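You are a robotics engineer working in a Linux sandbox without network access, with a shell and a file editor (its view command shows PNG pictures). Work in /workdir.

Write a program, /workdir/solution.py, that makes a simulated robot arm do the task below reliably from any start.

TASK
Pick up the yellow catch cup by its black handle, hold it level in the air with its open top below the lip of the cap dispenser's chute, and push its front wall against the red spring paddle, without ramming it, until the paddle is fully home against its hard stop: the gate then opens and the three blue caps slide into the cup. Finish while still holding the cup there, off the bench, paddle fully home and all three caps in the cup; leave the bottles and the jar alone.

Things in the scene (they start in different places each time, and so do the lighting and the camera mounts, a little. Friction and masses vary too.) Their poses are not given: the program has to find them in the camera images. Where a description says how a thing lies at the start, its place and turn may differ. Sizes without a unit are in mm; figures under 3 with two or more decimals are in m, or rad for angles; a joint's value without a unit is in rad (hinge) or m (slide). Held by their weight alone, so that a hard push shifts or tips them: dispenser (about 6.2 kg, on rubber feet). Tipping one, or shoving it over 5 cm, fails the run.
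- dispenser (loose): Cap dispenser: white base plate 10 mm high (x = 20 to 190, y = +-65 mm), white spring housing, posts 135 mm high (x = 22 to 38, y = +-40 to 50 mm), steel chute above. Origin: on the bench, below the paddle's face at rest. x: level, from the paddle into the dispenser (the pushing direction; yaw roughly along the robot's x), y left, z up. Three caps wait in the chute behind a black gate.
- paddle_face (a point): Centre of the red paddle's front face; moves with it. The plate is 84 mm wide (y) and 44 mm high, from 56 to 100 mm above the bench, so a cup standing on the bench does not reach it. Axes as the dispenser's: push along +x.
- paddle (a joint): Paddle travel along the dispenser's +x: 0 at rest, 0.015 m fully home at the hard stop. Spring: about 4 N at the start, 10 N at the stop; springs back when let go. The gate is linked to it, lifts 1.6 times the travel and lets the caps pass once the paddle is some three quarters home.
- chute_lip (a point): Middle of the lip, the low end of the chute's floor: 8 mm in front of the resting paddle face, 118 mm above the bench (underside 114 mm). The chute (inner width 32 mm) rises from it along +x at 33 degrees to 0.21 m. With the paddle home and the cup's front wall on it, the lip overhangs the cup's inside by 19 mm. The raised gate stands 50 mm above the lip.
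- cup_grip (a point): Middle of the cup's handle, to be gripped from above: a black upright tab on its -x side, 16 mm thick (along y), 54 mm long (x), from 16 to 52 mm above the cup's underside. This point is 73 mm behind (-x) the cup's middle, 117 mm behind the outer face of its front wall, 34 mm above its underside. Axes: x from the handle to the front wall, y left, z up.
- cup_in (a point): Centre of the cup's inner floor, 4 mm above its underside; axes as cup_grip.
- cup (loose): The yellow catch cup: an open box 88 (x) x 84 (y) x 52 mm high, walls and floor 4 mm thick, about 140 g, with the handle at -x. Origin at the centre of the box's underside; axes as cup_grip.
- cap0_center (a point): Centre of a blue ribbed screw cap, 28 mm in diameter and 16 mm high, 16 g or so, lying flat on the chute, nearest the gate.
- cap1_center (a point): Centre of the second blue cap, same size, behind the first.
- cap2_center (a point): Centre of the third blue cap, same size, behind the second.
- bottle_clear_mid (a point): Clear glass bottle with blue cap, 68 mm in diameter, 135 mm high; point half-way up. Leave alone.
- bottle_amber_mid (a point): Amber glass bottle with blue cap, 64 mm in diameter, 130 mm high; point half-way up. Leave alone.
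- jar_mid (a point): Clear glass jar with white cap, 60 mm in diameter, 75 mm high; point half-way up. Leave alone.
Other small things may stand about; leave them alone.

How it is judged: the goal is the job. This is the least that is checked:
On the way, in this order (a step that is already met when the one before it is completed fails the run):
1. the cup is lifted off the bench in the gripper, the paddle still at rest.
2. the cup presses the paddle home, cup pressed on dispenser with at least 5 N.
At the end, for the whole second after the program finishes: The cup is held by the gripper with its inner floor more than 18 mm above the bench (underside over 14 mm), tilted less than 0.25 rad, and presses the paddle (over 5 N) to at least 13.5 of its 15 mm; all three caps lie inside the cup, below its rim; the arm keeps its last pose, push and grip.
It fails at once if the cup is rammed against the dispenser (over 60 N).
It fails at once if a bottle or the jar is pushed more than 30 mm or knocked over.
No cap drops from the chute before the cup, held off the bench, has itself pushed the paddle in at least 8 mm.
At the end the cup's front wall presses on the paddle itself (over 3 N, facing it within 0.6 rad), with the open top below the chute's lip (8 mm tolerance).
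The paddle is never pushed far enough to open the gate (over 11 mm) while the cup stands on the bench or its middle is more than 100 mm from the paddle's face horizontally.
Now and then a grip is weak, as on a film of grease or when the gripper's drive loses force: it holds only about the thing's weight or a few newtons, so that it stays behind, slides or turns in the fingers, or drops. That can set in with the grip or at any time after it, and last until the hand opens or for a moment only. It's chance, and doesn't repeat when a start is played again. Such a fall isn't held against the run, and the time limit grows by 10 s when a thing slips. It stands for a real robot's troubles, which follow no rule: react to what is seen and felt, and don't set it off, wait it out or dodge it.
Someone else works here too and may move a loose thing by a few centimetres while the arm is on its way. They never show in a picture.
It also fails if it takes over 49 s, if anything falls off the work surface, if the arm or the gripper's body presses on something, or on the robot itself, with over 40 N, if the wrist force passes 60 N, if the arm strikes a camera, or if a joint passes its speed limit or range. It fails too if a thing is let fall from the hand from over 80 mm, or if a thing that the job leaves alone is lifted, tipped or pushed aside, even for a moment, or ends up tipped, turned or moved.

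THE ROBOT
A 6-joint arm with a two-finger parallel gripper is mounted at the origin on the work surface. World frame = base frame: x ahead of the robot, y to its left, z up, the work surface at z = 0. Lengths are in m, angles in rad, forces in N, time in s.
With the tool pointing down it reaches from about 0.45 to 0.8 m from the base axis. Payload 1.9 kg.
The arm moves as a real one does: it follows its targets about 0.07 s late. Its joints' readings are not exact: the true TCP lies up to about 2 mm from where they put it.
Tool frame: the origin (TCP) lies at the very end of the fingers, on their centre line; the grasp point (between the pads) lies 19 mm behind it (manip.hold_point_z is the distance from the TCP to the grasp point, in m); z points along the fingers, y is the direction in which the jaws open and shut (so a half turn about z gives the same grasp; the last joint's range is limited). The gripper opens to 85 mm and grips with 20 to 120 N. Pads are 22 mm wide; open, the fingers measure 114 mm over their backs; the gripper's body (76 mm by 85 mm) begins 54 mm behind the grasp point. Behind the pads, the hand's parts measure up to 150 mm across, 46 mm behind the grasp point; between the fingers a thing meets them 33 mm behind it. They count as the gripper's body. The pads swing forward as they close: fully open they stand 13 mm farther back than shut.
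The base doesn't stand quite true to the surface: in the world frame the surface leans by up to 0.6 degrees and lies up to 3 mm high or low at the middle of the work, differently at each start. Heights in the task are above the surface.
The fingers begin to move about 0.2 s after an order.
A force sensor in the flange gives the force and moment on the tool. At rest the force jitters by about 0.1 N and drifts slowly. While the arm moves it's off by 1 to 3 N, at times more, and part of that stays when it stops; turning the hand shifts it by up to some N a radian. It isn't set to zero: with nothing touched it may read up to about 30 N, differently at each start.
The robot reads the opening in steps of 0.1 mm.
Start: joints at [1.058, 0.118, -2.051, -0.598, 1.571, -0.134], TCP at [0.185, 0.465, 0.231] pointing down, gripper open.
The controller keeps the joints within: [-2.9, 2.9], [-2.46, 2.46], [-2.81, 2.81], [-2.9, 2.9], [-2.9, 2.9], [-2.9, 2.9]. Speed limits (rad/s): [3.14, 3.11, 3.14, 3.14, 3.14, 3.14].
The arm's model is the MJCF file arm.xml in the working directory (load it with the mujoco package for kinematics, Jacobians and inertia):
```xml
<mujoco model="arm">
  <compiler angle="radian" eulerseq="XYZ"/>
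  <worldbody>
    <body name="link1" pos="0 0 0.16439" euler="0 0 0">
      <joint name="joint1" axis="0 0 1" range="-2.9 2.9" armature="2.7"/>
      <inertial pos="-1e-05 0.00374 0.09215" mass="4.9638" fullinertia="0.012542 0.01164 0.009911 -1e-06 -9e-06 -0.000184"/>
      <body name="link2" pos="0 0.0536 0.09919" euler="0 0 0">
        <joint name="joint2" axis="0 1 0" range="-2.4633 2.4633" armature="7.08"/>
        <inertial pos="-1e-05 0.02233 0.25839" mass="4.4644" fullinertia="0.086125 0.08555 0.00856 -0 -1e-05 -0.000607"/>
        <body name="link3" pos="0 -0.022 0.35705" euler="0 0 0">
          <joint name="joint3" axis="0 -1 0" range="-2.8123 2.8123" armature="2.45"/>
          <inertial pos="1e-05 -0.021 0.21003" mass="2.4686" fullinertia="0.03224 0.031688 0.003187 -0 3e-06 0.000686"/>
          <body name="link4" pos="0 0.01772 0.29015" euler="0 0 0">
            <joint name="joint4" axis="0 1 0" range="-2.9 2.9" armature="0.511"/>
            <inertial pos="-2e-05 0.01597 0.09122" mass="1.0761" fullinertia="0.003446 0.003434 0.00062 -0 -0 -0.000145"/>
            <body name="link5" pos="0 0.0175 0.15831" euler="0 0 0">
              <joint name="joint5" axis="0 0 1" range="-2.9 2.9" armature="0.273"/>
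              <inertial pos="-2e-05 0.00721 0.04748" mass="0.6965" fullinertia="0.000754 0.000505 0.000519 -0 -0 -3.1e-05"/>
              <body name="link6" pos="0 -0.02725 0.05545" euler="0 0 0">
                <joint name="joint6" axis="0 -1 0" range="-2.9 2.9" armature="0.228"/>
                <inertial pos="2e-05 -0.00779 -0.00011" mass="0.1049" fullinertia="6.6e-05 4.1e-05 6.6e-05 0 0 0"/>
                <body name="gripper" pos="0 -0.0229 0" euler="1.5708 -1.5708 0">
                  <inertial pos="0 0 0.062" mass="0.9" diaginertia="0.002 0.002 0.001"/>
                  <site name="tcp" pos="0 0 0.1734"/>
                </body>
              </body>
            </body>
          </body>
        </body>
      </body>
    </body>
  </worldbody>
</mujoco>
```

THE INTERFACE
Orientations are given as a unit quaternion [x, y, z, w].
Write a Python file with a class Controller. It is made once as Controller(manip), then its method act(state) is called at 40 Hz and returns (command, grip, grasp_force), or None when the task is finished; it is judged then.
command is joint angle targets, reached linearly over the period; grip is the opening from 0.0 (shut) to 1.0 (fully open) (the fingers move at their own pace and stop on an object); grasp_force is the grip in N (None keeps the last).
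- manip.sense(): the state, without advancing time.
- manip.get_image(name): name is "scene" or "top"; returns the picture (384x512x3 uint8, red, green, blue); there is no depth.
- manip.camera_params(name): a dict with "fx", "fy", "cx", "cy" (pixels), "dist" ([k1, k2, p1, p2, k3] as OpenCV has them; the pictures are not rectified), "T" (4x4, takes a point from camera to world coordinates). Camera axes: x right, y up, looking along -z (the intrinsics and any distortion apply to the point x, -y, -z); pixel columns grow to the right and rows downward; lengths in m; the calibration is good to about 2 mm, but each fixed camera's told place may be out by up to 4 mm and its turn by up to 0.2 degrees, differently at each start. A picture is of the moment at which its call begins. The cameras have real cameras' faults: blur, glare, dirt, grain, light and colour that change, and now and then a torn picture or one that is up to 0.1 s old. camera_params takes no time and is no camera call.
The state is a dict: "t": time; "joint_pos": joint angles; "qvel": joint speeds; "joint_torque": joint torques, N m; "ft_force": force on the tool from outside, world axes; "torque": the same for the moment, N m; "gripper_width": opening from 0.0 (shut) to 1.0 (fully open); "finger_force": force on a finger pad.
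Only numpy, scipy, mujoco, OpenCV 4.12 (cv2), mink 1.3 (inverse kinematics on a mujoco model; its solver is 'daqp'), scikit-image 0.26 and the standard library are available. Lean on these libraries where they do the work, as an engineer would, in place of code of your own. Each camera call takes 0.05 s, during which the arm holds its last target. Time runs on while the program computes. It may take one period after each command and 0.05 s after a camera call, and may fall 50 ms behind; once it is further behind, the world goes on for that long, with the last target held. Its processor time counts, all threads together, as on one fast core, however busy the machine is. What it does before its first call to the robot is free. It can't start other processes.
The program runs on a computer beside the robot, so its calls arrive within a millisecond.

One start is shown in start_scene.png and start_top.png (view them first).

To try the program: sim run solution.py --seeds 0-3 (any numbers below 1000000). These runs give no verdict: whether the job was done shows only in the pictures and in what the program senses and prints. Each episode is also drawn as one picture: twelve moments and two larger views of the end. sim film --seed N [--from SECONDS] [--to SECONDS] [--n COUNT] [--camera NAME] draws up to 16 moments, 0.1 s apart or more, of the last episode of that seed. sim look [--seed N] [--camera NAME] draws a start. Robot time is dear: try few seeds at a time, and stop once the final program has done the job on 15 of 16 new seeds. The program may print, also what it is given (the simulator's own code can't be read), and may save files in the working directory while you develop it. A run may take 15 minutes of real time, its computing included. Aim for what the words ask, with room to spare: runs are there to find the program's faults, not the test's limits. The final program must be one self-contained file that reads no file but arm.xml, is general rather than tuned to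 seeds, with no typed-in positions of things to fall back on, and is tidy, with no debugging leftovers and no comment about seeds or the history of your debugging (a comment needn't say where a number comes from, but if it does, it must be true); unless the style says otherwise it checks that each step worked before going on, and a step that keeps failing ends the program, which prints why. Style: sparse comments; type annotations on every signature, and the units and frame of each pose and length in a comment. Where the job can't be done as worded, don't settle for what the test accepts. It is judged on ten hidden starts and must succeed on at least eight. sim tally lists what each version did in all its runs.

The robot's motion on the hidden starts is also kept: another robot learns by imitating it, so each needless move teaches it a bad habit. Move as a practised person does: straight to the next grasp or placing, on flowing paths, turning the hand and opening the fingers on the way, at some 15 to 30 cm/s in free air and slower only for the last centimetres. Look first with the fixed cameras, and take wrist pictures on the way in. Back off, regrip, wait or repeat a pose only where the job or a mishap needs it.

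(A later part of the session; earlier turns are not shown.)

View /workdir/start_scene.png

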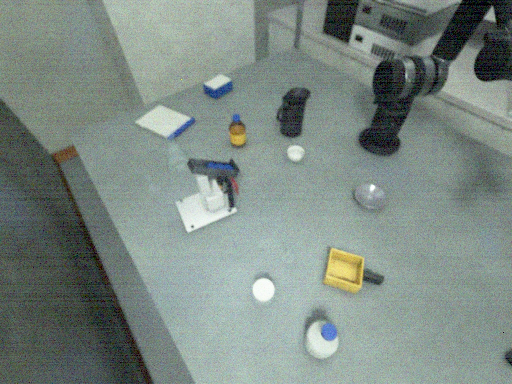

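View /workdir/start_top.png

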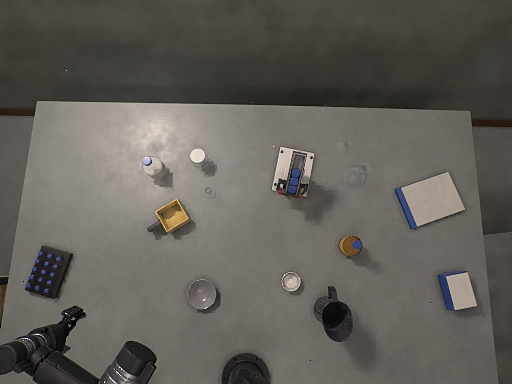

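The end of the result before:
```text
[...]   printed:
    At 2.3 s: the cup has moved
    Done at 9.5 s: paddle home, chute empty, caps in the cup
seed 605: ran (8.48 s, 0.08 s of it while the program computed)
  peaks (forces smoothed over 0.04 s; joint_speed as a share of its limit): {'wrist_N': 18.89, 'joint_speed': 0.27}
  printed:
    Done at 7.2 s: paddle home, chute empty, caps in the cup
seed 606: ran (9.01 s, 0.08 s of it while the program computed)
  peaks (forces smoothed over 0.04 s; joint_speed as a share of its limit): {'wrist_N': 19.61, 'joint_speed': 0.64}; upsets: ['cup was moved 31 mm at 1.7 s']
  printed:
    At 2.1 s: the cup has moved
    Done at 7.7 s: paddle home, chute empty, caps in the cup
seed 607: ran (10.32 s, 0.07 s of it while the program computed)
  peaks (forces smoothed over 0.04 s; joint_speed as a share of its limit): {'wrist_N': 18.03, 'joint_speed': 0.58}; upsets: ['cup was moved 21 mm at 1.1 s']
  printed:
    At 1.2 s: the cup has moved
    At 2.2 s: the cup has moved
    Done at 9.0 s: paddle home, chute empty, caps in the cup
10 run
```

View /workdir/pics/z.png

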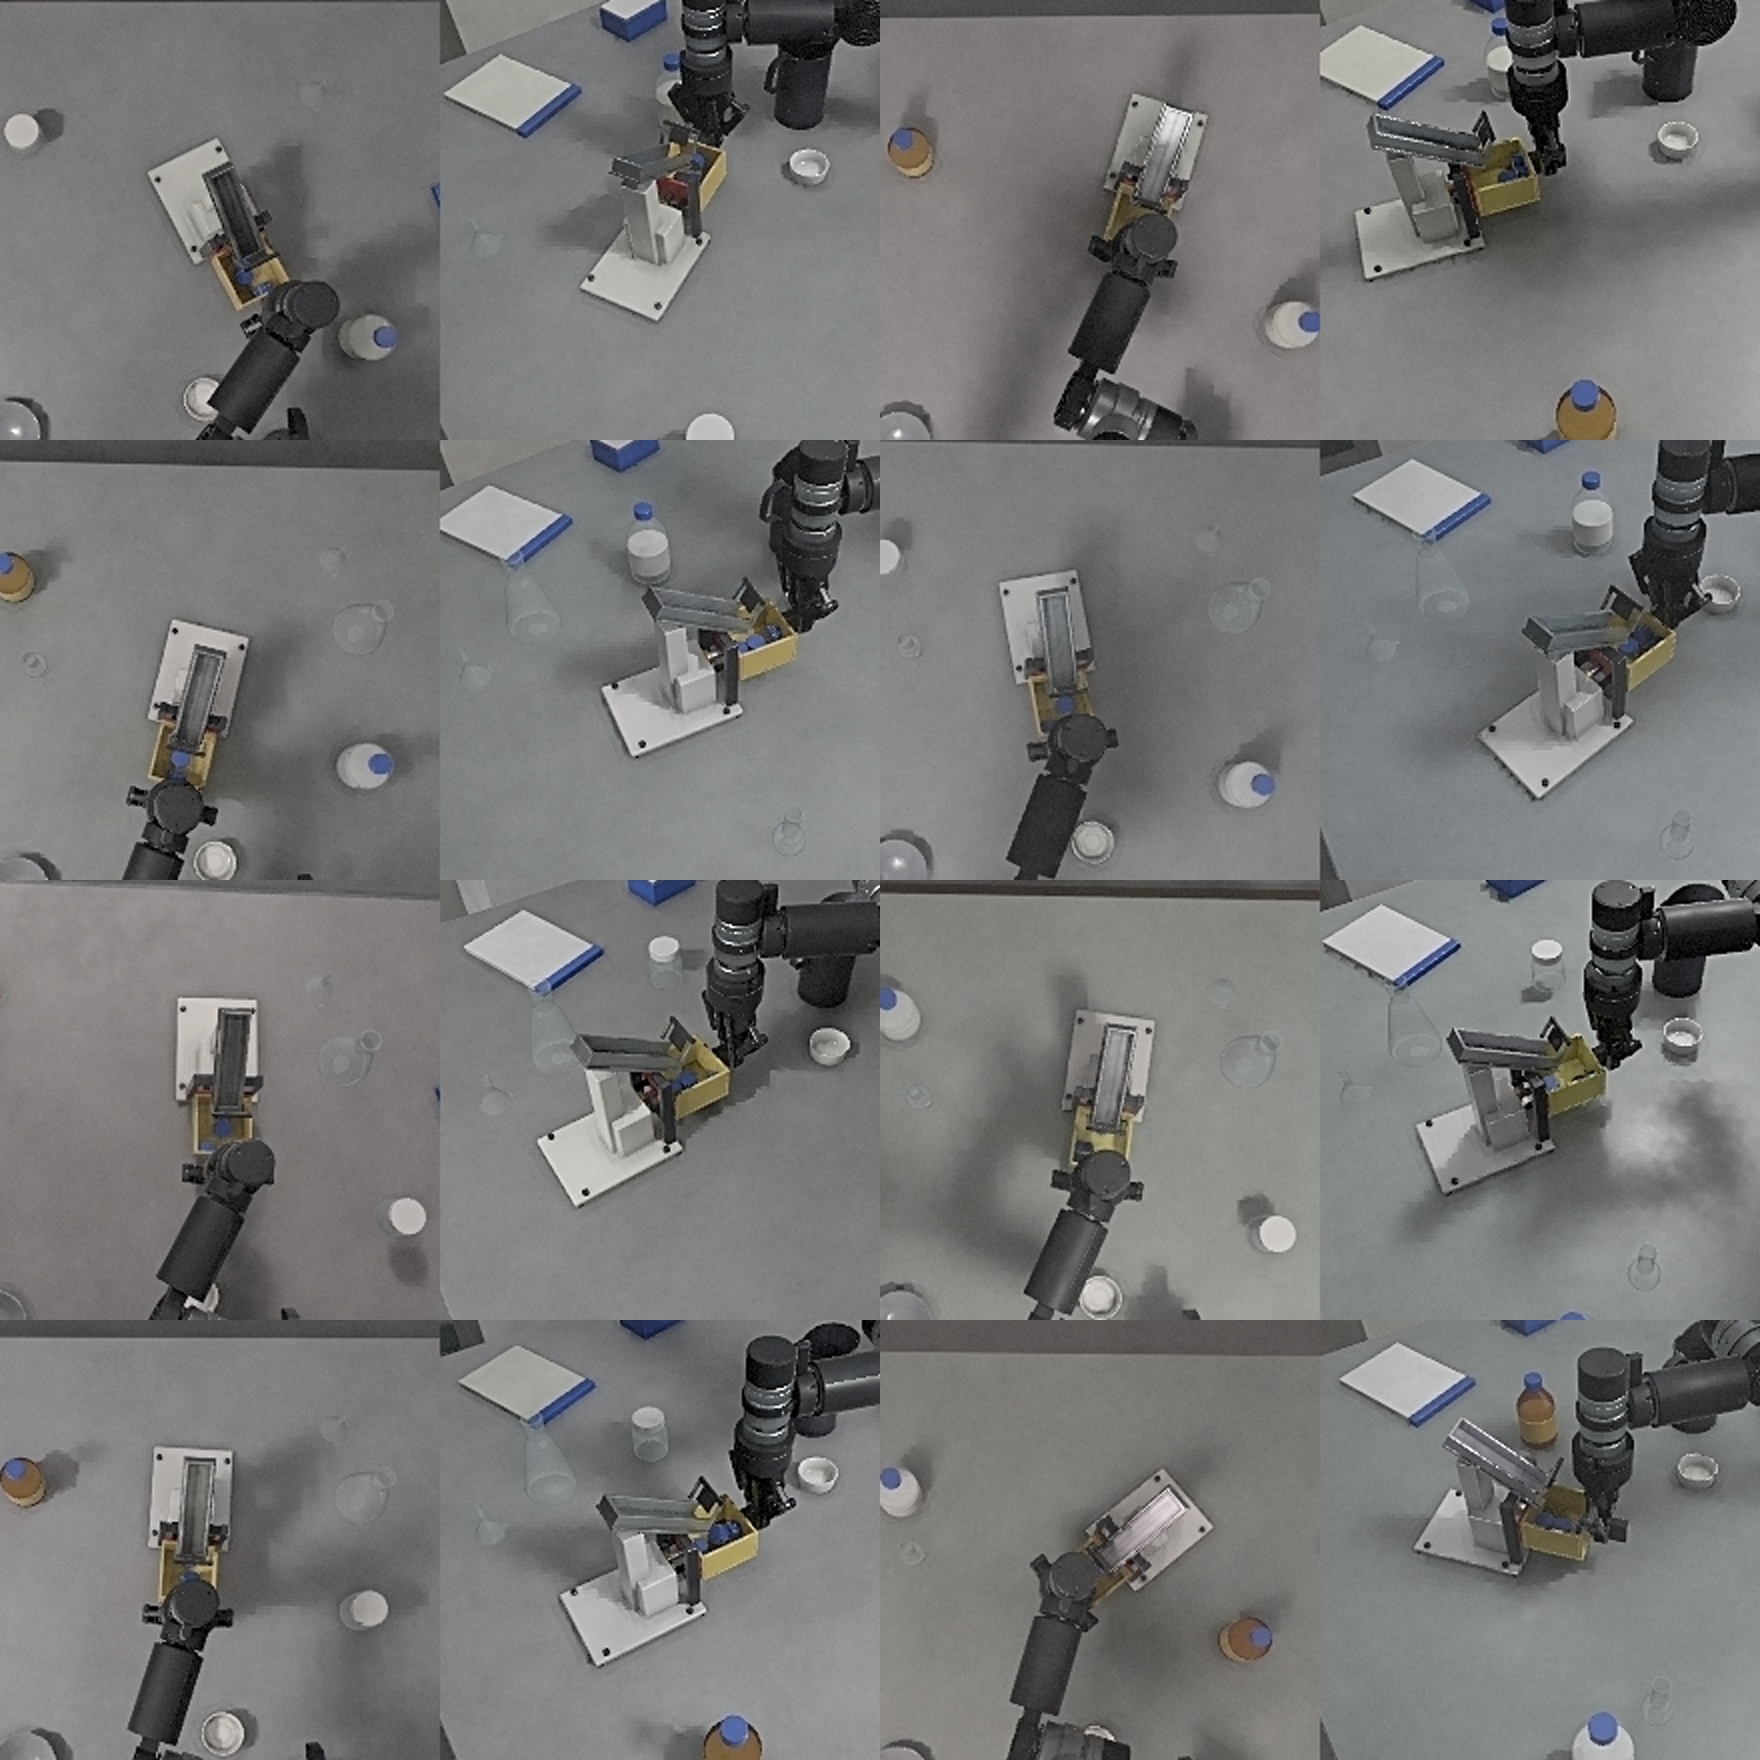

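```bash
cd /workdir && md5sum solution.py && sim run solution.py --seeds 608-615 2>&1 | tail -120
```

```text
722b40bc459efd51769a51b04e5d00e1  solution.py
seed 608: ran (21.1 s, 0.07 s of it while the program computed)
  peaks (forces smoothed over 0.04 s; joint_speed as a share of its limit): {'wrist_N': 18.67, 'joint_speed': 0.33}; upsets: ['cup was moved 16 mm at 0.9 s']
  printed:
    At 1.3 s: the cup has moved
    At 6.8 s: the cup is not where the hand should hold it
    At 10.1 s: the cup is not where the hand should hold it
    At 12.8 s: the cup is not where the hand should hold it
    At 15.7 s: the cup is not where the hand should hold it
    At 16.5 s: the cup seems to have turned in the fingers by 0.46 rad
    At 19.4 s: the cup is not where the hand should hold it
    Stopped at 19.8 s: no success in 6 attempts; last, the cup is not where the hand should hold it
seed 609: ran (10.29 s, 0.07 s of it while the program computed)
  peaks (forces smoothed over 0.04 s; joint_speed as a share of its limit): {'wrist_N': 19.07, 'joint_speed': 0.65}; upsets: ['cup was moved 28 mm at 1.6 s']
  printed:
    At 2.0 s: the cup has moved
    Done at 9.0 s: paddle home, chute empty, caps in the cup
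seed 610: ran (9.14 s, 0.09 s of it while the program computed)
  peaks (forces smoothed over 0.04 s; joint_speed as a share of its limit): {'wrist_N': 20.74, 'joint_speed': 0.72}
  printed:
    Done at 7.8 s: paddle home, chute empty, caps in the cup
seed 611: ran (8.65 s, 0.07 s of it while the program computed)
  peaks (forces smoothed over 0.04 s; joint_speed as a share of its limit): {'wrist_N': 19.18, 'joint_speed': 0.68}
  printed:
    Done at 7.3 s: paddle home, chute empty, caps in the cup
seed 612: ran (11.91 s, 0.08 s of it while the program computed)
  peaks (forces smoothed over 0.04 s; joint_speed as a share of its limit): {'wrist_N': 20.97, 'joint_speed': 0.6}
  printed:
    At 5.0 s: the cup seems to have turned in the fingers by 0.23 rad
    Done at 10.6 s: paddle home, chute empty, caps in the cup
seed 613: ran (9.8 s, 0.07 s of it while the program computed)
  peaks (forces smoothed over 0.04 s; joint_speed as a share of its limit): {'wrist_N': 19.7, 'joint_speed': 0.61}
  printed:
    Done at 8.5 s: paddle home, chute empty, caps in the cup
seed 614: ran (8.72 s, 0.09 s of it while the program computed)
  peaks (forces smoothed over 0.04 s; joint_speed as a share of its limit): {'wrist_N': 21.79, 'joint_speed': 0.45}
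  printed:
    Done at 7.4 s: paddle home, chute empty, caps in the cup
seed 615: ran (9.2 s, 0.07 s of it while the program computed)
  peaks (forces smoothed over 0.04 s; joint_speed as a share of its limit): {'wrist_N': 18.15, 'joint_speed': 0.37}; upsets: ['cup was moved 25 mm at 0.9 s']
  printed:
    At 1.1 s: the cup has moved
    Done at 7.9 s: paddle home, chute empty, caps in the cup
seed 608 drawn, picture: /workdir/pics/film_110_608.png
seed 609 drawn, picture: /workdir/pics/film_110_609.png
seed 610 drawn, picture: /workdir/pics/film_110_610.png
seed 611 drawn, picture: /workdir/pics/film_110_611.png
seed 612 drawn, picture: /workdir/pics/film_110_612.png
seed 613 drawn, picture: /workdir/pics/film_110_613.png
seed 614 drawn, picture: /workdir/pics/film_110_614.png
seed 615 drawn, picture: /workdir/pics/film_110_615.png
8 run
```

View /workdir/pics/film_110_608.png

```bash
cd /workdir && sed -n 1,560p solution.py
```

```bash
cd /workdir && sed -n 560,1150p solution.py
```

```bash
cd /workdir && cat dbg.py pl.py t8.py ed.py mk.sh
```

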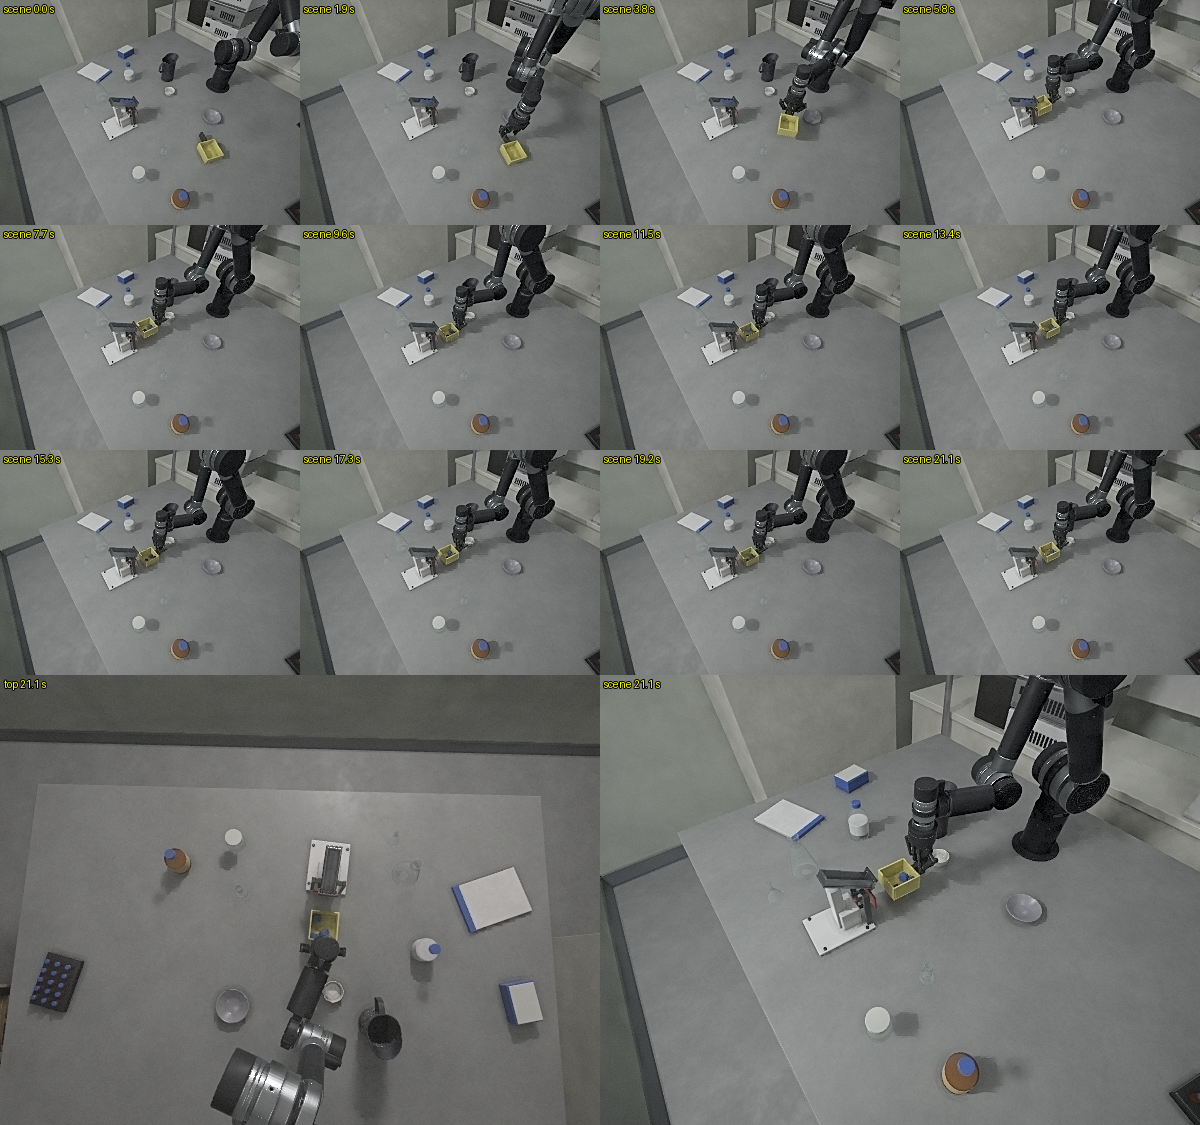

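```text
"""Take the catch cup by its handle and press it on the dispenser's paddle until the caps drop in.

Lengths are in m, angles in rad, forces in N, times in s. A Pose is (x, y, z, yaw, pitch) in the
world frame, with positive pitch nose down. The hand's pose is that of its grasp point, with x
along the handle and z up; the cup's is that of its grip point; the dispenser's, of its origin.
"""
from __future__ import annotations

from dataclasses import dataclass
from itertools import product, zip_longest
from typing import Any, Callable, Generator, Iterable

import cv2
import mink
import mujoco
import numpy as np
from scipy.interpolate import BSpline
from scipy.optimize import least_squares

cv2.setNumThreads(1)

Array = np.ndarray
Pose = np.ndarray
Rod = tuple[Array, Array, float]  # two ends (m, world) and a radius (m)
Command = tuple[Array, float, float]
Steps = Generator[Command, None, Any]


def box(x: tuple[float, float], y: tuple[float, float], z: tuple[float, float]) -> Array:
    """Corners of a box from its extents (m, any frame)."""
    return np.array(list(product(x, y, z)))


def segment(a: Iterable[float], b: Iterable[float], count: int) -> Array:
    """Evenly spaced points from a to b (m, any frame)."""
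    return np.linspace(np.array(a, float), np.array(b, float), count)


# The cup: m, in the frame of its grip point.
GRIP_HEIGHT = 0.034
CUP_FRONT = 0.117
CUP_MIDDLE = np.array([0.073, 0.0, 0.0])
CUP_BOX = box((0.029, CUP_FRONT), (-0.042, 0.042), (-GRIP_HEIGHT, 0.018))
HANDLE_BOX = box((-0.027, 0.027), (-0.008, 0.008), (-0.018, 0.018))
HANDLE_WIDTH = 0.016
# Hand poses for pinching the front and side walls by the rim: x, y, z, yaw.
WALL_GRIPS = np.array([[0.115, 0.0, 0.012, np.pi / 2], [0.073, 0.04, 0.012, 0.0], [0.073, -0.04, 0.012, 0.0]])

# The dispenser: m, in its own frame.
PADDLE_TRAVEL = 0.015
PLATE = np.array([[0.02, -0.065, 0.01], [0.19, -0.065, 0.01], [0.19, 0.065, 0.01], [0.02, 0.065, 0.01]])
BOLTS = np.array([[0.175, -0.055, 0.011], [0.175, 0.055, 0.011]])
CAP_TOPS = segment((0.01, 0.0, 0.148), (0.057, 0.0, 0.179), 3)
PADDLE_BOX = box((0.0, 0.006), (-0.042, 0.042), (0.056, 0.1))
STAND_BOX = box((0.02, 0.11), (-0.05, 0.05), (0.01, 0.135))
CHUTE_BOX = np.vstack([box((-0.01, 0.03), (-0.022, 0.022), (0.114, 0.175)),
                       box((0.11, 0.125), (-0.022, 0.022), (0.195, 0.222))])
# Upright cylinders that cover it: x, y, radius, height.
DISPENSER_POSTS = np.array([[0.012, -0.03, 0.02, 0.135], [0.0, 0.0, 0.024, 0.17], [0.012, 0.03, 0.02, 0.135],
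                            [0.04, -0.035, 0.03, 0.135], [0.04, 0.035, 0.03, 0.135],
                            [0.08, 0.0, 0.06, 0.23], [0.14, 0.0, 0.07, 0.23]])

BOTTLE_RADIUS = 0.034  # m
BOTTLE_HEIGHT = 0.135  # m
JAR_RADIUS = 0.032  # m
JAR_HEIGHT = 0.075  # m

# Boxes about the grasp point (m, hand frame): centre x, half length, half width, underside.
HAND_BOXES = np.array([[0.0, 0.013, 0.048, -0.02], [0.0, 0.022, 0.072, 0.035], [0.0, 0.042, 0.045, 0.054]])
LOADED_BOXES = np.vstack([HAND_BOXES, [0.073, 0.044, 0.042, -GRIP_HEIGHT]])
STROKE = 0.085  # m, the gripper's full opening
OPENING = 0.06  # m, for taking the handle
SHOULDER_OFFSET = 0.0668  # m, of the tool from the arm's plane
WRIST_LIMIT = 2.85  # rad
REACH = (0.355, 0.82)  # m from the base axis

PUSH_HEIGHT = GRIP_HEIGHT + 0.05  # m, hand above the bench
CARRY_HEIGHTS = (GRIP_HEIGHT + 0.085, GRIP_HEIGHT + 0.165)  # m, over small things and over bottles
STANDOFF = 0.025  # m, cup's front wall to paddle, where the slow approach begins
MARGIN = 0.025  # m, kept clear of obstacles where there is a choice
LEAST_GAP = 0.008  # m, without which the hand does not go in

PERIOD = 0.025  # s
LOOK_INTERVAL = 0.4  # s
TRAVEL_SPEED = 0.28  # m/s
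TOUCH_SPEED = 0.035  # m/s
ACCELERATION = 0.8  # m/s^2
TURN_RADIUS = 0.15  # m of travel that a radian of hand turn counts as

GRIP_FORCE = 100.0  # N
LIGHT_GRIP = 20.0  # N
BUMP_FORCE = 11.0  # N
TOUCH_FORCE = 2.2  # N
TOUCH_MOMENT = 0.3  # N m, about the hand's y
HOME_FORCE = 15.0  # N, more than the spring can give
HOLD_FORCE = 18.0  # N
TILT_LIMIT = 0.2  # rad, of the cup in the fingers
ATTEMPTS = 6


class Mishap(Exception):
    """Something went wrong that can be put right."""


class Moved(Mishap):
    """A thing is no longer where it was seen."""


class Blocked(Mishap):
    """The hand or the cup ran into something."""


class Slipped(Mishap):
    """The cup no longer sits properly in the fingers."""


class Unseated(Slipped):
    """A picture suggests that the cup has slipped."""


class Failure(Exception):
    """The job cannot go on."""


# Geometry

def wrap(angle: Any, period: float = 2 * np.pi) -> Any:
    return (angle + period / 2) % period - period / 2


def heading(yaw: Any) -> Array:
    return np.stack([np.cos(yaw), np.sin(yaw)], axis=-1)


def place(pose: Pose, points: Array) -> Array:
    """Points (m, frame of the pose) in the world frame; poses may be stacked along leading axes."""
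    x, y, z, yaw, pitch = (pose[..., i, None] for i in range(5))
    px, py, pz = np.atleast_2d(points).T
    ahead = np.cos(pitch) * px + np.sin(pitch) * pz
    up = np.cos(pitch) * pz - np.sin(pitch) * px
    c, s = np.cos(yaw), np.sin(yaw)
    return np.stack([x + c * ahead - s * py, y + s * ahead + c * py, z + up], axis=-1)


def local(pose: Pose, point: Array) -> Array:
    """A world point (m) in the level frame of the pose."""
    c, s = np.cos(pose[3]), np.sin(pose[3])
    return (point - pose[:3]) @ np.array([[c, -s, 0.0], [s, c, 0.0], [0.0, 0.0, 1.0]])


def shifted(pose: Pose, ahead: float = 0.0, left: float = 0.0, up: float = 0.0) -> Pose:
    """The pose shifted along its own axes (m)."""
    return np.r_[place(pose, np.array([ahead, left, up]))[0], pose[3:]]


def at_height(pose: Pose, z: float) -> Pose:
    """The pose at another height (m, world)."""
    return np.r_[pose[:2], z, pose[3:]]


def standing(middle: Array) -> Pose:
    """Pose of a cup on the bench from its middle: world x, y (m) and yaw."""
    return np.r_[middle[:2] - CUP_MIDDLE[0] * heading(middle[2]), GRIP_HEIGHT, middle[2], 0.0]


def middle_of(cup: Pose) -> Array:
    """World x, y (m) and yaw of a standing cup's middle."""
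    return np.r_[cup[:2] + CUP_MIDDLE[0] * heading(cup[3]), cup[3]]


# Vision

@dataclass
class Blob:
    pixels: Array  # column, row
    centre: Array  # m, world
    axis: float  # rad, world yaw of the long axis
    length: float  # m
    width: float  # m


class View:
    """One picture as colour maps, with its camera model and a mask of what the arm may hide."""

    def __init__(self, name: str, rgb: Array, camera: dict[str, Any], arm: list[Rod]) -> None:
        self.name = name
        self.T, self.dist = np.array(camera["T"]), np.array(camera["dist"])
        self.K = np.array([[camera["fx"], 0, camera["cx"]], [0, camera["fy"], camera["cy"]], [0, 0, 1.0]])
        self.hidden = np.zeros(rgb.shape[:2], np.uint8)
        self.hide_rods(arm)
        image = cv2.GaussianBlur(rgb.astype(np.float32), (0, 0), 0.6)
        centre = np.s_[120:330:5, 130:400:5]
        bench = np.median(image[centre][self.hidden[centre] == 0], axis=0) + 1.0
        r, g, b = (channel / level for channel, level in zip(cv2.split(image), bench))
        scale = 1.0 / (np.maximum(np.maximum(r, g), b) + 0.15)
        self.yellow = (np.minimum(r, g) - b) * scale
        self.yellow_edge = (np.minimum(r, g) - b) / (np.maximum(r, g) + 1.5)  # shadows pull its edges less
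        self.blue = (b - np.maximum(r, g)) * scale
        self.red = (r - np.maximum(g, b)) * scale
        self.light = np.log((r + g + b) / 3 + 0.1)

    def project(self, points: Array) -> Array:
        """World points (m) to pixels."""
        p = (points - self.T[:3, 3]) @ self.T[:3, :3]
        x, y = -p[..., 0] / p[..., 2], p[..., 1] / p[..., 2]
        k1, k2, p1, p2, k3 = self.dist
        r2 = np.minimum(x * x + y * y, 2.0)
        radial = 1 + r2 * (k1 + r2 * (k2 + r2 * k3))
        u = x * radial + 2 * p1 * x * y + p2 * (r2 + 2 * x * x)
        v = y * radial + 2 * p2 * x * y + p1 * (r2 + 2 * y * y)
        return np.stack([u * self.K[0, 0] + self.K[0, 2], v * self.K[1, 1] + self.K[1, 2]], axis=-1)

    def lift(self, pixels: Array, height: float) -> Array:
        """Pixels to world points (m) on the level plane at that height (m)."""
        xy = cv2.undistortPoints(pixels.reshape(-1, 1, 2).astype(float), self.K, self.dist)[:, 0]
        rays = np.c_[xy[:, 0], -xy[:, 1], -np.ones(len(xy))] @ self.T[:3, :3].T
        return self.T[:3, 3] + rays * (height - self.T[2, 3]) / rays[:, 2:]

    def sample(self, image: Array, points: Array) -> Array:
        """Values of a map at world points (m)."""
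        pixels = self.project(points).astype(np.float32)
        values = cv2.remap(image, pixels.reshape(-1, pixels.shape[-2], 2), None, cv2.INTER_LINEAR)
        return values.reshape(pixels.shape[:-1])

    def hull(self, points: Array) -> Array:
        """Outline (pixels) of a convex body given by world points (m)."""
        pixels = self.project(points)
        return pixels[cv2.convexHull(pixels.astype(np.float32), returnPoints=False)[:, 0]]

    def mask(self, points: Array) -> Array:
        """Pixels covered by a convex body given by world points (m)."""
        return cv2.fillConvexPoly(np.zeros_like(self.hidden), np.int32(self.hull(points) * 16), 1, shift=4)

    def hide_rods(self, rods: list[Rod]) -> None:
        for a, b, radius in rods:
            points = segment(a, b, 8)
            depths = np.maximum((self.T[:3, 3] - points) @ self.T[:3, 2], 0.05)
            centres = np.clip(self.project(points), -2000, 2000).round().astype(int).tolist()
            for centre, depth in zip(centres, depths):
                cv2.circle(self.hidden, centre, int(self.K[0, 0] * radius / depth + 1.5), 1, -1)

    def hide_bottles(self, bottles: list[Array]) -> None:
        """Blank out the bottles (m, world xy), as the amber one has the cup's colour."""
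        ring = heading(np.linspace(0, 2 * np.pi, 12)) * (BOTTLE_RADIUS + 0.007)
        for xy in bottles:
            body = self.mask(np.vstack([np.c_[xy + ring, np.full(12, z)] for z in (0.0, 0.11)]))
            self.yellow[body > 0] = self.yellow_edge[body > 0] = 0.0
            self.hidden |= grown(body, 1)

    def blobs(self, image: Array, level: float, height: float) -> list[Blob]:
        """Patches of a map above a level, largest first, measured on the plane at that height (m)."""
        _, labels, stats, _ = cv2.connectedComponentsWithStats(np.uint8(image > level))
        found = []
        for i in 1 + np.argsort(-stats[1:, 4])[:24]:
            x, y, w, h, area = stats[i]
            if not 20 <= area <= 4000:
                continue
            pixels = np.argwhere(labels[y:y + h, x:x + w] == i)[:, ::-1] + (x, y)
            values = image[pixels[:, 1], pixels[:, 0]]
            points = self.lift(pixels[values > 0.5 * np.percentile(values, 80)], height)
            spread, axes = np.linalg.eigh(np.cov(points[:, :2].T))
            width, length = 4 * np.sqrt(np.abs(spread))
            found.append(Blob(pixels, points.mean(axis=0), np.arctan2(axes[1, 1], axes[0, 1]), length, width))
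        return found


def grown(mask: Array, pixels: int) -> Array:
    return cv2.dilate(mask, np.ones((2 * pixels + 1, 2 * pixels + 1), np.uint8))


def find_bottles(view: View) -> list[Array]:
    """Places (m, world xy) of the bottles, from their round blue caps."""
    return [blob.centre[:2] for blob in view.blobs(view.blue, 0.12, BOTTLE_HEIGHT - 0.006)
            if 0.024 < blob.width and blob.length < min(0.052, 1.5 * blob.width)]


def find_jars(view: View) -> list[Array]:
    """Places (m, world xy) of round white things like the jar's cap."""
    light = np.uint8(np.clip(view.light * 80 + 160, 0, 255))
    brighter = (light.astype(np.float32) - cv2.medianBlur(light, 41)) / 80
    return [blob.centre[:2] for blob in view.blobs(brighter, 0.15, JAR_HEIGHT)
            if 0.04 < blob.width and blob.length < min(0.08, 1.3 * blob.width)]


class Outline:
    """The edge of a yellow patch, less the stretches that something may hide."""

    def __init__(self, view: View, yellow: Array, pixels: Array, hidden: Array) -> None:
        self.view = view
        patch = np.zeros_like(hidden)
        patch[pixels[:, 1], pixels[:, 0]] = 1
        patch = grown(patch, 2)
        x, y, w, h = cv2.boundingRect(patch)
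        crop = (yellow * patch)[y:y + h, x:x + w]
        level = 0.53 * np.median(yellow[pixels[:, 1], pixels[:, 0]])
        fine = np.uint8(cv2.resize(crop, None, fx=4, fy=4) > level)
        contours, _ = cv2.findContours(fine, cv2.RETR_EXTERNAL, cv2.CHAIN_APPROX_NONE)
        edge = (np.vstack(contours)[::4, 0] + 0.5) / 4 - 0.5 + (x, y)
        index = edge.round().astype(int)
        self.points = edge[hidden[index[:, 1], index[:, 0]] == 0]

    def offsets(self, cup: Pose) -> Array:
        """How far (pixels) each edge point lies outside the silhouette of a cup at that pose."""
        corners = self.view.hull(place(cup, CUP_BOX))
        sides = np.roll(corners, -1, axis=0) - corners
        normals = sides[:, ::-1] * (1, -1) / np.linalg.norm(sides, axis=1, keepdims=True)
        return (self.points @ normals.T - (corners * normals).sum(axis=1)).max(axis=1)

    def misfit(self, cup: Pose) -> float:
        """Mean distance (pixels) between the edge and the silhouette."""
        return float(np.minimum(np.abs(self.offsets(cup)), 6.0).mean())

    def agreement(self, cup: Pose) -> float:
        """Share of the edge that the pose explains."""
        return float(np.mean(np.abs(self.offsets(cup)) < 1.2))

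    def fit(self, pose_of: Callable[[Array], Pose], guesses: Array, spread: Array) -> Array:
        """Parameters of the cup pose that best explains the edge, drawn to the best guess by their spread."""
        def residuals(step: Array, scale: float) -> Array:
            offsets = self.offsets(pose_of(guess + step * spread))
            return np.r_[np.sign(offsets) * np.sqrt(np.log1p((offsets / scale) ** 2)) * scale, step]

        guess = min(guesses, key=lambda g: self.misfit(pose_of(g)))
        step = np.zeros(len(guess))
        for scale in (3.0, 0.8):
            step = least_squares(residuals, step, args=(scale,), max_nfev=6, xtol=1e-2, ftol=3e-3).x
        return guess + step * spread


def cover(view: View, dispenser: Pose | None) -> Array:
    """Pixels where the arm, a bottle, a cap or the dispenser may hide the cup."""
    parts = np.uint8(view.blue > 0.1)
    if dispenser is not None:
        for part in (PADDLE_BOX, STAND_BOX, CHUTE_BOX):
            parts |= view.mask(place(dispenser, part))
    return view.hidden | grown(parts, 2)


def cup_outline(view: View, yellow: Array, near: Array, within: float, dispenser: Pose | None) -> Outline | None:
    """The edge in a yellow map within a distance (m) of a world point (m), if enough of it shows."""
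    blobs = [blob.pixels for blob in view.blobs(view.yellow, 0.2, near[2])
             if np.linalg.norm(blob.centre - near) < within]
    outline = Outline(view, yellow, np.vstack(blobs), cover(view, dispenser)) if blobs else None
    return outline if outline and len(outline.points) >= 25 else None


def handle_contrast(view: View, cup: Pose) -> float:
    """How much darker than its surroundings the picture is where that cup's handle would be."""
    handle = view.mask(place(cup, HANDLE_BOX))
    clear = (view.hidden == 0) & (view.yellow < 0.2)
    inside, around = clear & (handle > 0), clear & (grown(handle, 3) > grown(handle, 1))
    if inside.sum() < 12 or around.sum() < 12:
        return 0.0
    return float(np.percentile(view.light[around], 40) - np.median(view.light[inside]))


def dispenser_match(view: View, poses: Array, guess: Pose) -> Array:
    """How well each dispenser pose lays the plate's edges, bolts, caps and paddle on the picture."""
    def mean(values: Array, points: Array) -> Array:
        shown = view.sample(view.hidden, place(guess, points)) == 0
        return (values * shown).sum(axis=-1) / len(points)

    def at(image: Array, points: Array) -> Array:
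        return view.sample(image, place(poses, points))

    edge = np.vstack([segment(PLATE[0], PLATE[1], 16)[2:-1], segment(PLATE[1], PLATE[2], 14)[1:-1],
                      segment(PLATE[2], PLATE[3], 16)[1:-2]])
    outward = np.repeat([[0, -1, 0], [1, 0, 0], [0, 1, 0]], [13, 12, 13], axis=0) * 0.0035
    step = at(view.light, edge - outward) - at(view.light, edge + outward)
    rings = (BOLTS[:, None] + np.c_[heading(np.arange(4) * np.pi / 2) * 0.008, np.zeros(4)]).reshape(-1, 3)
    bolts = at(view.light, rings).reshape(-1, 2, 4).mean(axis=-1) - at(view.light, BOLTS)
    rim = [[0.009, 0, 0.006], [-0.009, 0, -0.006], [0, 0.011, 0], [0, -0.011, 0]]
    caps = (CAP_TOPS[:, None] + rim).reshape(-1, 3)
    paddle = np.array([(0.003, y, z) for y, z in product((-0.038, 0.038), (0.075, 0.098))])
    return (mean(np.tanh(step / 0.3), edge) + 0.25 * mean(np.tanh(bolts / 0.6), BOLTS)
            + 0.5 * mean(np.tanh(at(view.blue, caps) / 0.4), caps)
            + 0.2 * mean(np.tanh(at(view.red, paddle) / 0.3), paddle))


def fit_dispenser(view: View, guess: Pose) -> tuple[Pose, float]:
    """Coarse-to-fine search about a guess; the pose and its match."""
    grid = np.array(list(product(range(-3, 4), repeat=3)), float)
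    pivot = 0.065  # m, along the dispenser's x
    best, match = guess, 0.0
    for step in (0.003, 0.001, 0.0004):
        yaws = best[3] + grid[:, 2] * step * 10
        xy = best[:2] + pivot * (heading(best[3]) - heading(yaws)) + grid[:, :2] * step
        poses = np.c_[xy, 0 * yaws, yaws, 0 * yaws]
        matches = dispenser_match(view, poses, best)
        best, match = poses[np.argmax(matches)], float(matches.max())
    return best, match


def chute_guesses(view: View) -> list[Pose]:
    """Dispenser poses suggested by a row of blue caps with red close by; the chute rises away from the robot."""
    guesses = []
    for blob in view.blobs(view.blue, 0.1, CAP_TOPS[1, 2]):
        if 0.055 < blob.length < 0.13 and 0.012 < blob.width < 0.045:
            yaws = np.linspace(-1.3, 1.3, 87)
            poses = np.c_[blob.centre[:2] - CAP_TOPS[1, 0] * heading(yaws), 0 * yaws, yaws, 0 * yaws]
            ends = view.lift(view.project(place(poses, CAP_TOPS[[0, 2]])), CAP_TOPS[1, 2]).reshape(-1, 2, 3)
            rows = ends[:, 1] - ends[:, 0]
            pose = poses[np.argmin(np.abs(wrap(np.arctan2(rows[:, 1], rows[:, 0]) - blob.axis, np.pi)))]
            if np.sum(view.red[grown(view.mask(place(pose, PADDLE_BOX)), 3) > 0] > 0.1) >= 3:
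                guesses.append(pose)
    return guesses


class Scene:
    """Where things stand. Each camera's offset from the joint estimate is kept, so either can track alone."""

    def __init__(self) -> None:
        self.cup: Pose | None = None
        self.dispenser: Pose | None = None
        self.bottles: list[Array] = []  # m, world xy
        self.jars: list[Array] = []  # m, world xy
        self.chute_full = True
        self.cup_bias: dict[str, Array] = {}  # world x, y (m) and yaw of the cup's middle
        self.dispenser_bias: dict[str, Pose] = {}  # world

    def obstacles(self) -> Array:
        """Upright cylinders (m, world): x, y, radius, height."""
        posts = np.c_[place(self.dispenser, DISPENSER_POSTS[:, :3])[:, :2], DISPENSER_POSTS[:, 2:]]
        return np.vstack([posts] + [np.r_[xy, BOTTLE_RADIUS, BOTTLE_HEIGHT] for xy in self.bottles]
                         + [np.r_[xy, JAR_RADIUS, JAR_HEIGHT] for xy in self.jars])

    def standoff(self) -> Pose:
        """The hand's pose with the cup level just short of the paddle, a little to one side if it is crowded."""
        home = np.array([shifted(self.dispenser, PADDLE_TRAVEL - CUP_FRONT, left, PUSH_HEIGHT)
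                         for left in (0.0, -0.006, 0.006, -0.012, 0.012)])
        room = gaps(home, HAND_BOXES, self.obstacles())[:, :-1].min(axis=1)
        return shifted(home[np.argmax(np.minimum(room, LEAST_GAP))], -PADDLE_TRAVEL - STANDOFF)

    def survey(self, top: View, side: View) -> bool:
        self.bottles = find_bottles(top)
        if len(self.bottles) < 2:
            self.bottles += [xy for xy in find_bottles(side)
                             if all(np.linalg.norm(xy - known) > 0.05 for known in self.bottles)]
        for view in (top, side):
            view.hide_bottles(self.bottles)
        if not (self.locate_dispenser([top, side]) and self.locate_cup([top, side], None)):
            return False
        known = [(middle_of(self.cup)[:2], 0.06), (shifted(self.dispenser, 0.1)[:2], 0.11)]
        known += [(xy, 0.05) for xy in self.bottles]
        self.jars = [jar for jar in find_jars(top) if all(np.linalg.norm(jar - xy) > size for xy, size in known)]
        return True

    def track_bottles(self, top: View) -> None:
        seen = find_bottles(top)
        self.bottles = [next((xy for xy in seen if np.linalg.norm(xy - old) < 0.06), old) for old in self.bottles]

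    def sight_cup(self, view: View, guesses: Array) -> tuple[Array, float] | None:
        """A standing cup's middle (world x, y in m, and yaw) from guesses of it, and a weight up to 1."""
        outline = cup_outline(view, view.yellow, np.r_[guesses[0, :2], GRIP_HEIGHT], 0.085, self.dispenser)
        if outline is None:
            return None
        centre = view.lift(outline.points.mean(axis=0), GRIP_HEIGHT)[0]
        guesses = np.vstack([guesses, np.c_[np.tile(centre[:2], (len(guesses), 1)), guesses[:, 2]]])
        middle = outline.fit(standing, guesses, np.array([0.03, 0.03, 0.4]))
        agreement = outline.agreement(standing(middle))
        if agreement < 0.65:
            return None
        return middle - self.cup_bias.get(view.name, 0.0), (min(len(outline.points) / 85, 1.0) * agreement) ** 2

    def sight_cups(self, views: list[View], guesses: Array) -> tuple[Array, dict[str, Array]] | None:
        """The joint estimate of the cup's middle (world x, y in m, and yaw), and each camera's own."""
        seen = {view.name: sight for view in views if (sight := self.sight_cup(view, guesses))}
        if sum(weight for _, weight in seen.values()) < 0.3:
            return None
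        middles, weights = (np.array(column) for column in zip(*seen.values()))
        best = middles[np.argmax(weights)].copy()
        middles[:, 2] = best[2] + wrap(middles[:, 2] - best[2], np.pi / 2)
        weights *= np.linalg.norm((middles - best) * (1, 1, 0.1), axis=1) < 0.025
        return (np.average(middles, axis=0, weights=weights),
                {name: middle for name, middle, weight in zip(seen, middles, weights) if weight > 0})

    def locate_cup(self, views: list[View], yaw: float | None) -> bool:
        """Find the cup standing on the bench; a rough yaw, if known, says where its handle is."""
        for blob in (blob for view in views for blob in view.blobs(view.yellow, 0.2, GRIP_HEIGHT)[:3]):
            if blob.width < 0.04 or blob.length > 0.19:
                continue
            rough = self.sight_cups(views, np.array([np.r_[blob.centre[:2], k * np.pi / 12] for k in range(6)]))
            if rough is None:
                continue
            turns = [rough[0] + (0, 0, k * np.pi / 2) for k in range(4)]
            if yaw is None:
                scores = [sum(handle_contrast(view, standing(turn)) for view in views) for turn in turns]
                if max(scores) < max(0.2, sorted(scores)[-2] + 0.12):
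                    continue
            else:
                scores = [-abs(wrap(turn[2] - yaw)) for turn in turns]
            middle, own = self.sight_cups(views, turns[int(np.argmax(scores))][None]) or (None, None)
            if middle is not None:
                self.cup = standing(middle)
                self.cup_bias = self.cup_bias or {name: seen - middle for name, seen in own.items()}
                return True
        return False

    def track_cup(self, view: View) -> bool:
        """Whether the view shows the cup; if it stands elsewhere, notes the new place and raises."""
        known = middle_of(self.cup)
        sight = self.sight_cup(view, known + np.outer((0.0, -0.3, 0.3), (0, 0, 1)))
        if sight is None or sight[1] < 0.3:
            return False
        if np.linalg.norm(sight[0][:2] - known[:2]) > 0.009 or abs(sight[0][2] - known[2]) > 0.15:
            self.cup = standing(sight[0])
            raise Moved("the cup has moved")
        return True

    def cup_missing(self, view: View, cup: Pose) -> bool:
        """Whether a cup at that pose would show well, yet there is little yellow."""
        shown = view.mask(place(cup, CUP_BOX)) > cover(view, self.dispenser)
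        return bool(view.name in self.cup_bias and shown.sum() > 200 and np.mean(view.yellow[shown] > 0.15) < 0.35)

    def droop(self, view: View, hand: Pose, rate: Pose) -> float:
        """The held cup's pitch, or zero unless that explains its outline clearly better than a level cup."""
        def pose_of(values: Array) -> Pose:
            ahead, left, up, age, pitch = values
            return shifted(hand + bias - rate * age, ahead, left, up) + (0, 0, 0, 0, pitch)

        def fit(pitches: Iterable[float], freedom: float) -> Pose:
            guesses = np.array([(0, 0, 0, age, pitch) for age, pitch in product((0.01, 0.08), pitches)])
            return pose_of(outline.fit(pose_of, guesses, np.array([0.004, 0.002, 0.0015, 0.02, freedom])))

        bias = np.r_[self.cup_bias.get(view.name, np.zeros(3))[:2], 0.0, 0.0, 0.0]
        outline = cup_outline(view, view.yellow_edge, shifted(hand, 0.06, up=-0.02)[:3], 0.1, self.dispenser)
        if outline is None:
            return 0.0
        speed = np.linalg.norm(middle_of(hand + rate * 0.01)[:2] - middle_of(hand)[:2]) / 0.01 + abs(rate[2])
        doubt = 0.13 + 2.6 * speed  # pixels; blur grows with speed
        level = outline.misfit(fit((0.0,), 1e-4))
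        if level < doubt + 0.2:
            return 0.0
        tilted = fit((0.0, 0.3, 0.6, 0.9, 1.2), 0.2)
        apparent = 0.1 + 0.6 * speed + 0.25 * abs(rate[3])  # rad; a moving level cup can seem this tilted
        clear = tilted[4] > apparent and outline.misfit(tilted) < min(level - doubt, 2.0)
        return float(tilted[4]) if clear else 0.0

    def sight_dispenser(self, view: View, guess: Pose | None) -> tuple[Pose, float] | None:
        """The dispenser's pose in one view, and its match."""
        bias = self.dispenser_bias.get(view.name, 0.0)
        guesses = chute_guesses(view) if self.chute_full else []
        if guess is not None:
            guesses = [g for g in guesses if 0.009 < np.linalg.norm((g - guess - bias)[:2]) < 0.1] + [guess + bias]
        pose, match = max((fit_dispenser(view, g) for g in guesses), key=lambda fit: fit[1], default=(None, 0.0))
        return (pose - bias, match) if match > 0.5 else None

    def locate_dispenser(self, views: list[View]) -> bool:
        seen, guess = {}, self.dispenser
        for view in views:
            if sight := self.sight_dispenser(view, guess):
                if not seen or np.linalg.norm((sight[0] - guess)[:2]) < 0.02:
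                    seen[view.name], guess = sight, sight[0]
        if not seen:
            return False
        poses, matches = (np.array(column) for column in zip(*seen.values()))
        self.dispenser = poses.mean(axis=0)
        self.dispenser[3] = np.average(poses[:, 3], weights=matches ** 3)
        self.dispenser_bias = self.dispenser_bias or {name: pose - self.dispenser for name, pose in zip(seen, poses)}
        return True
```

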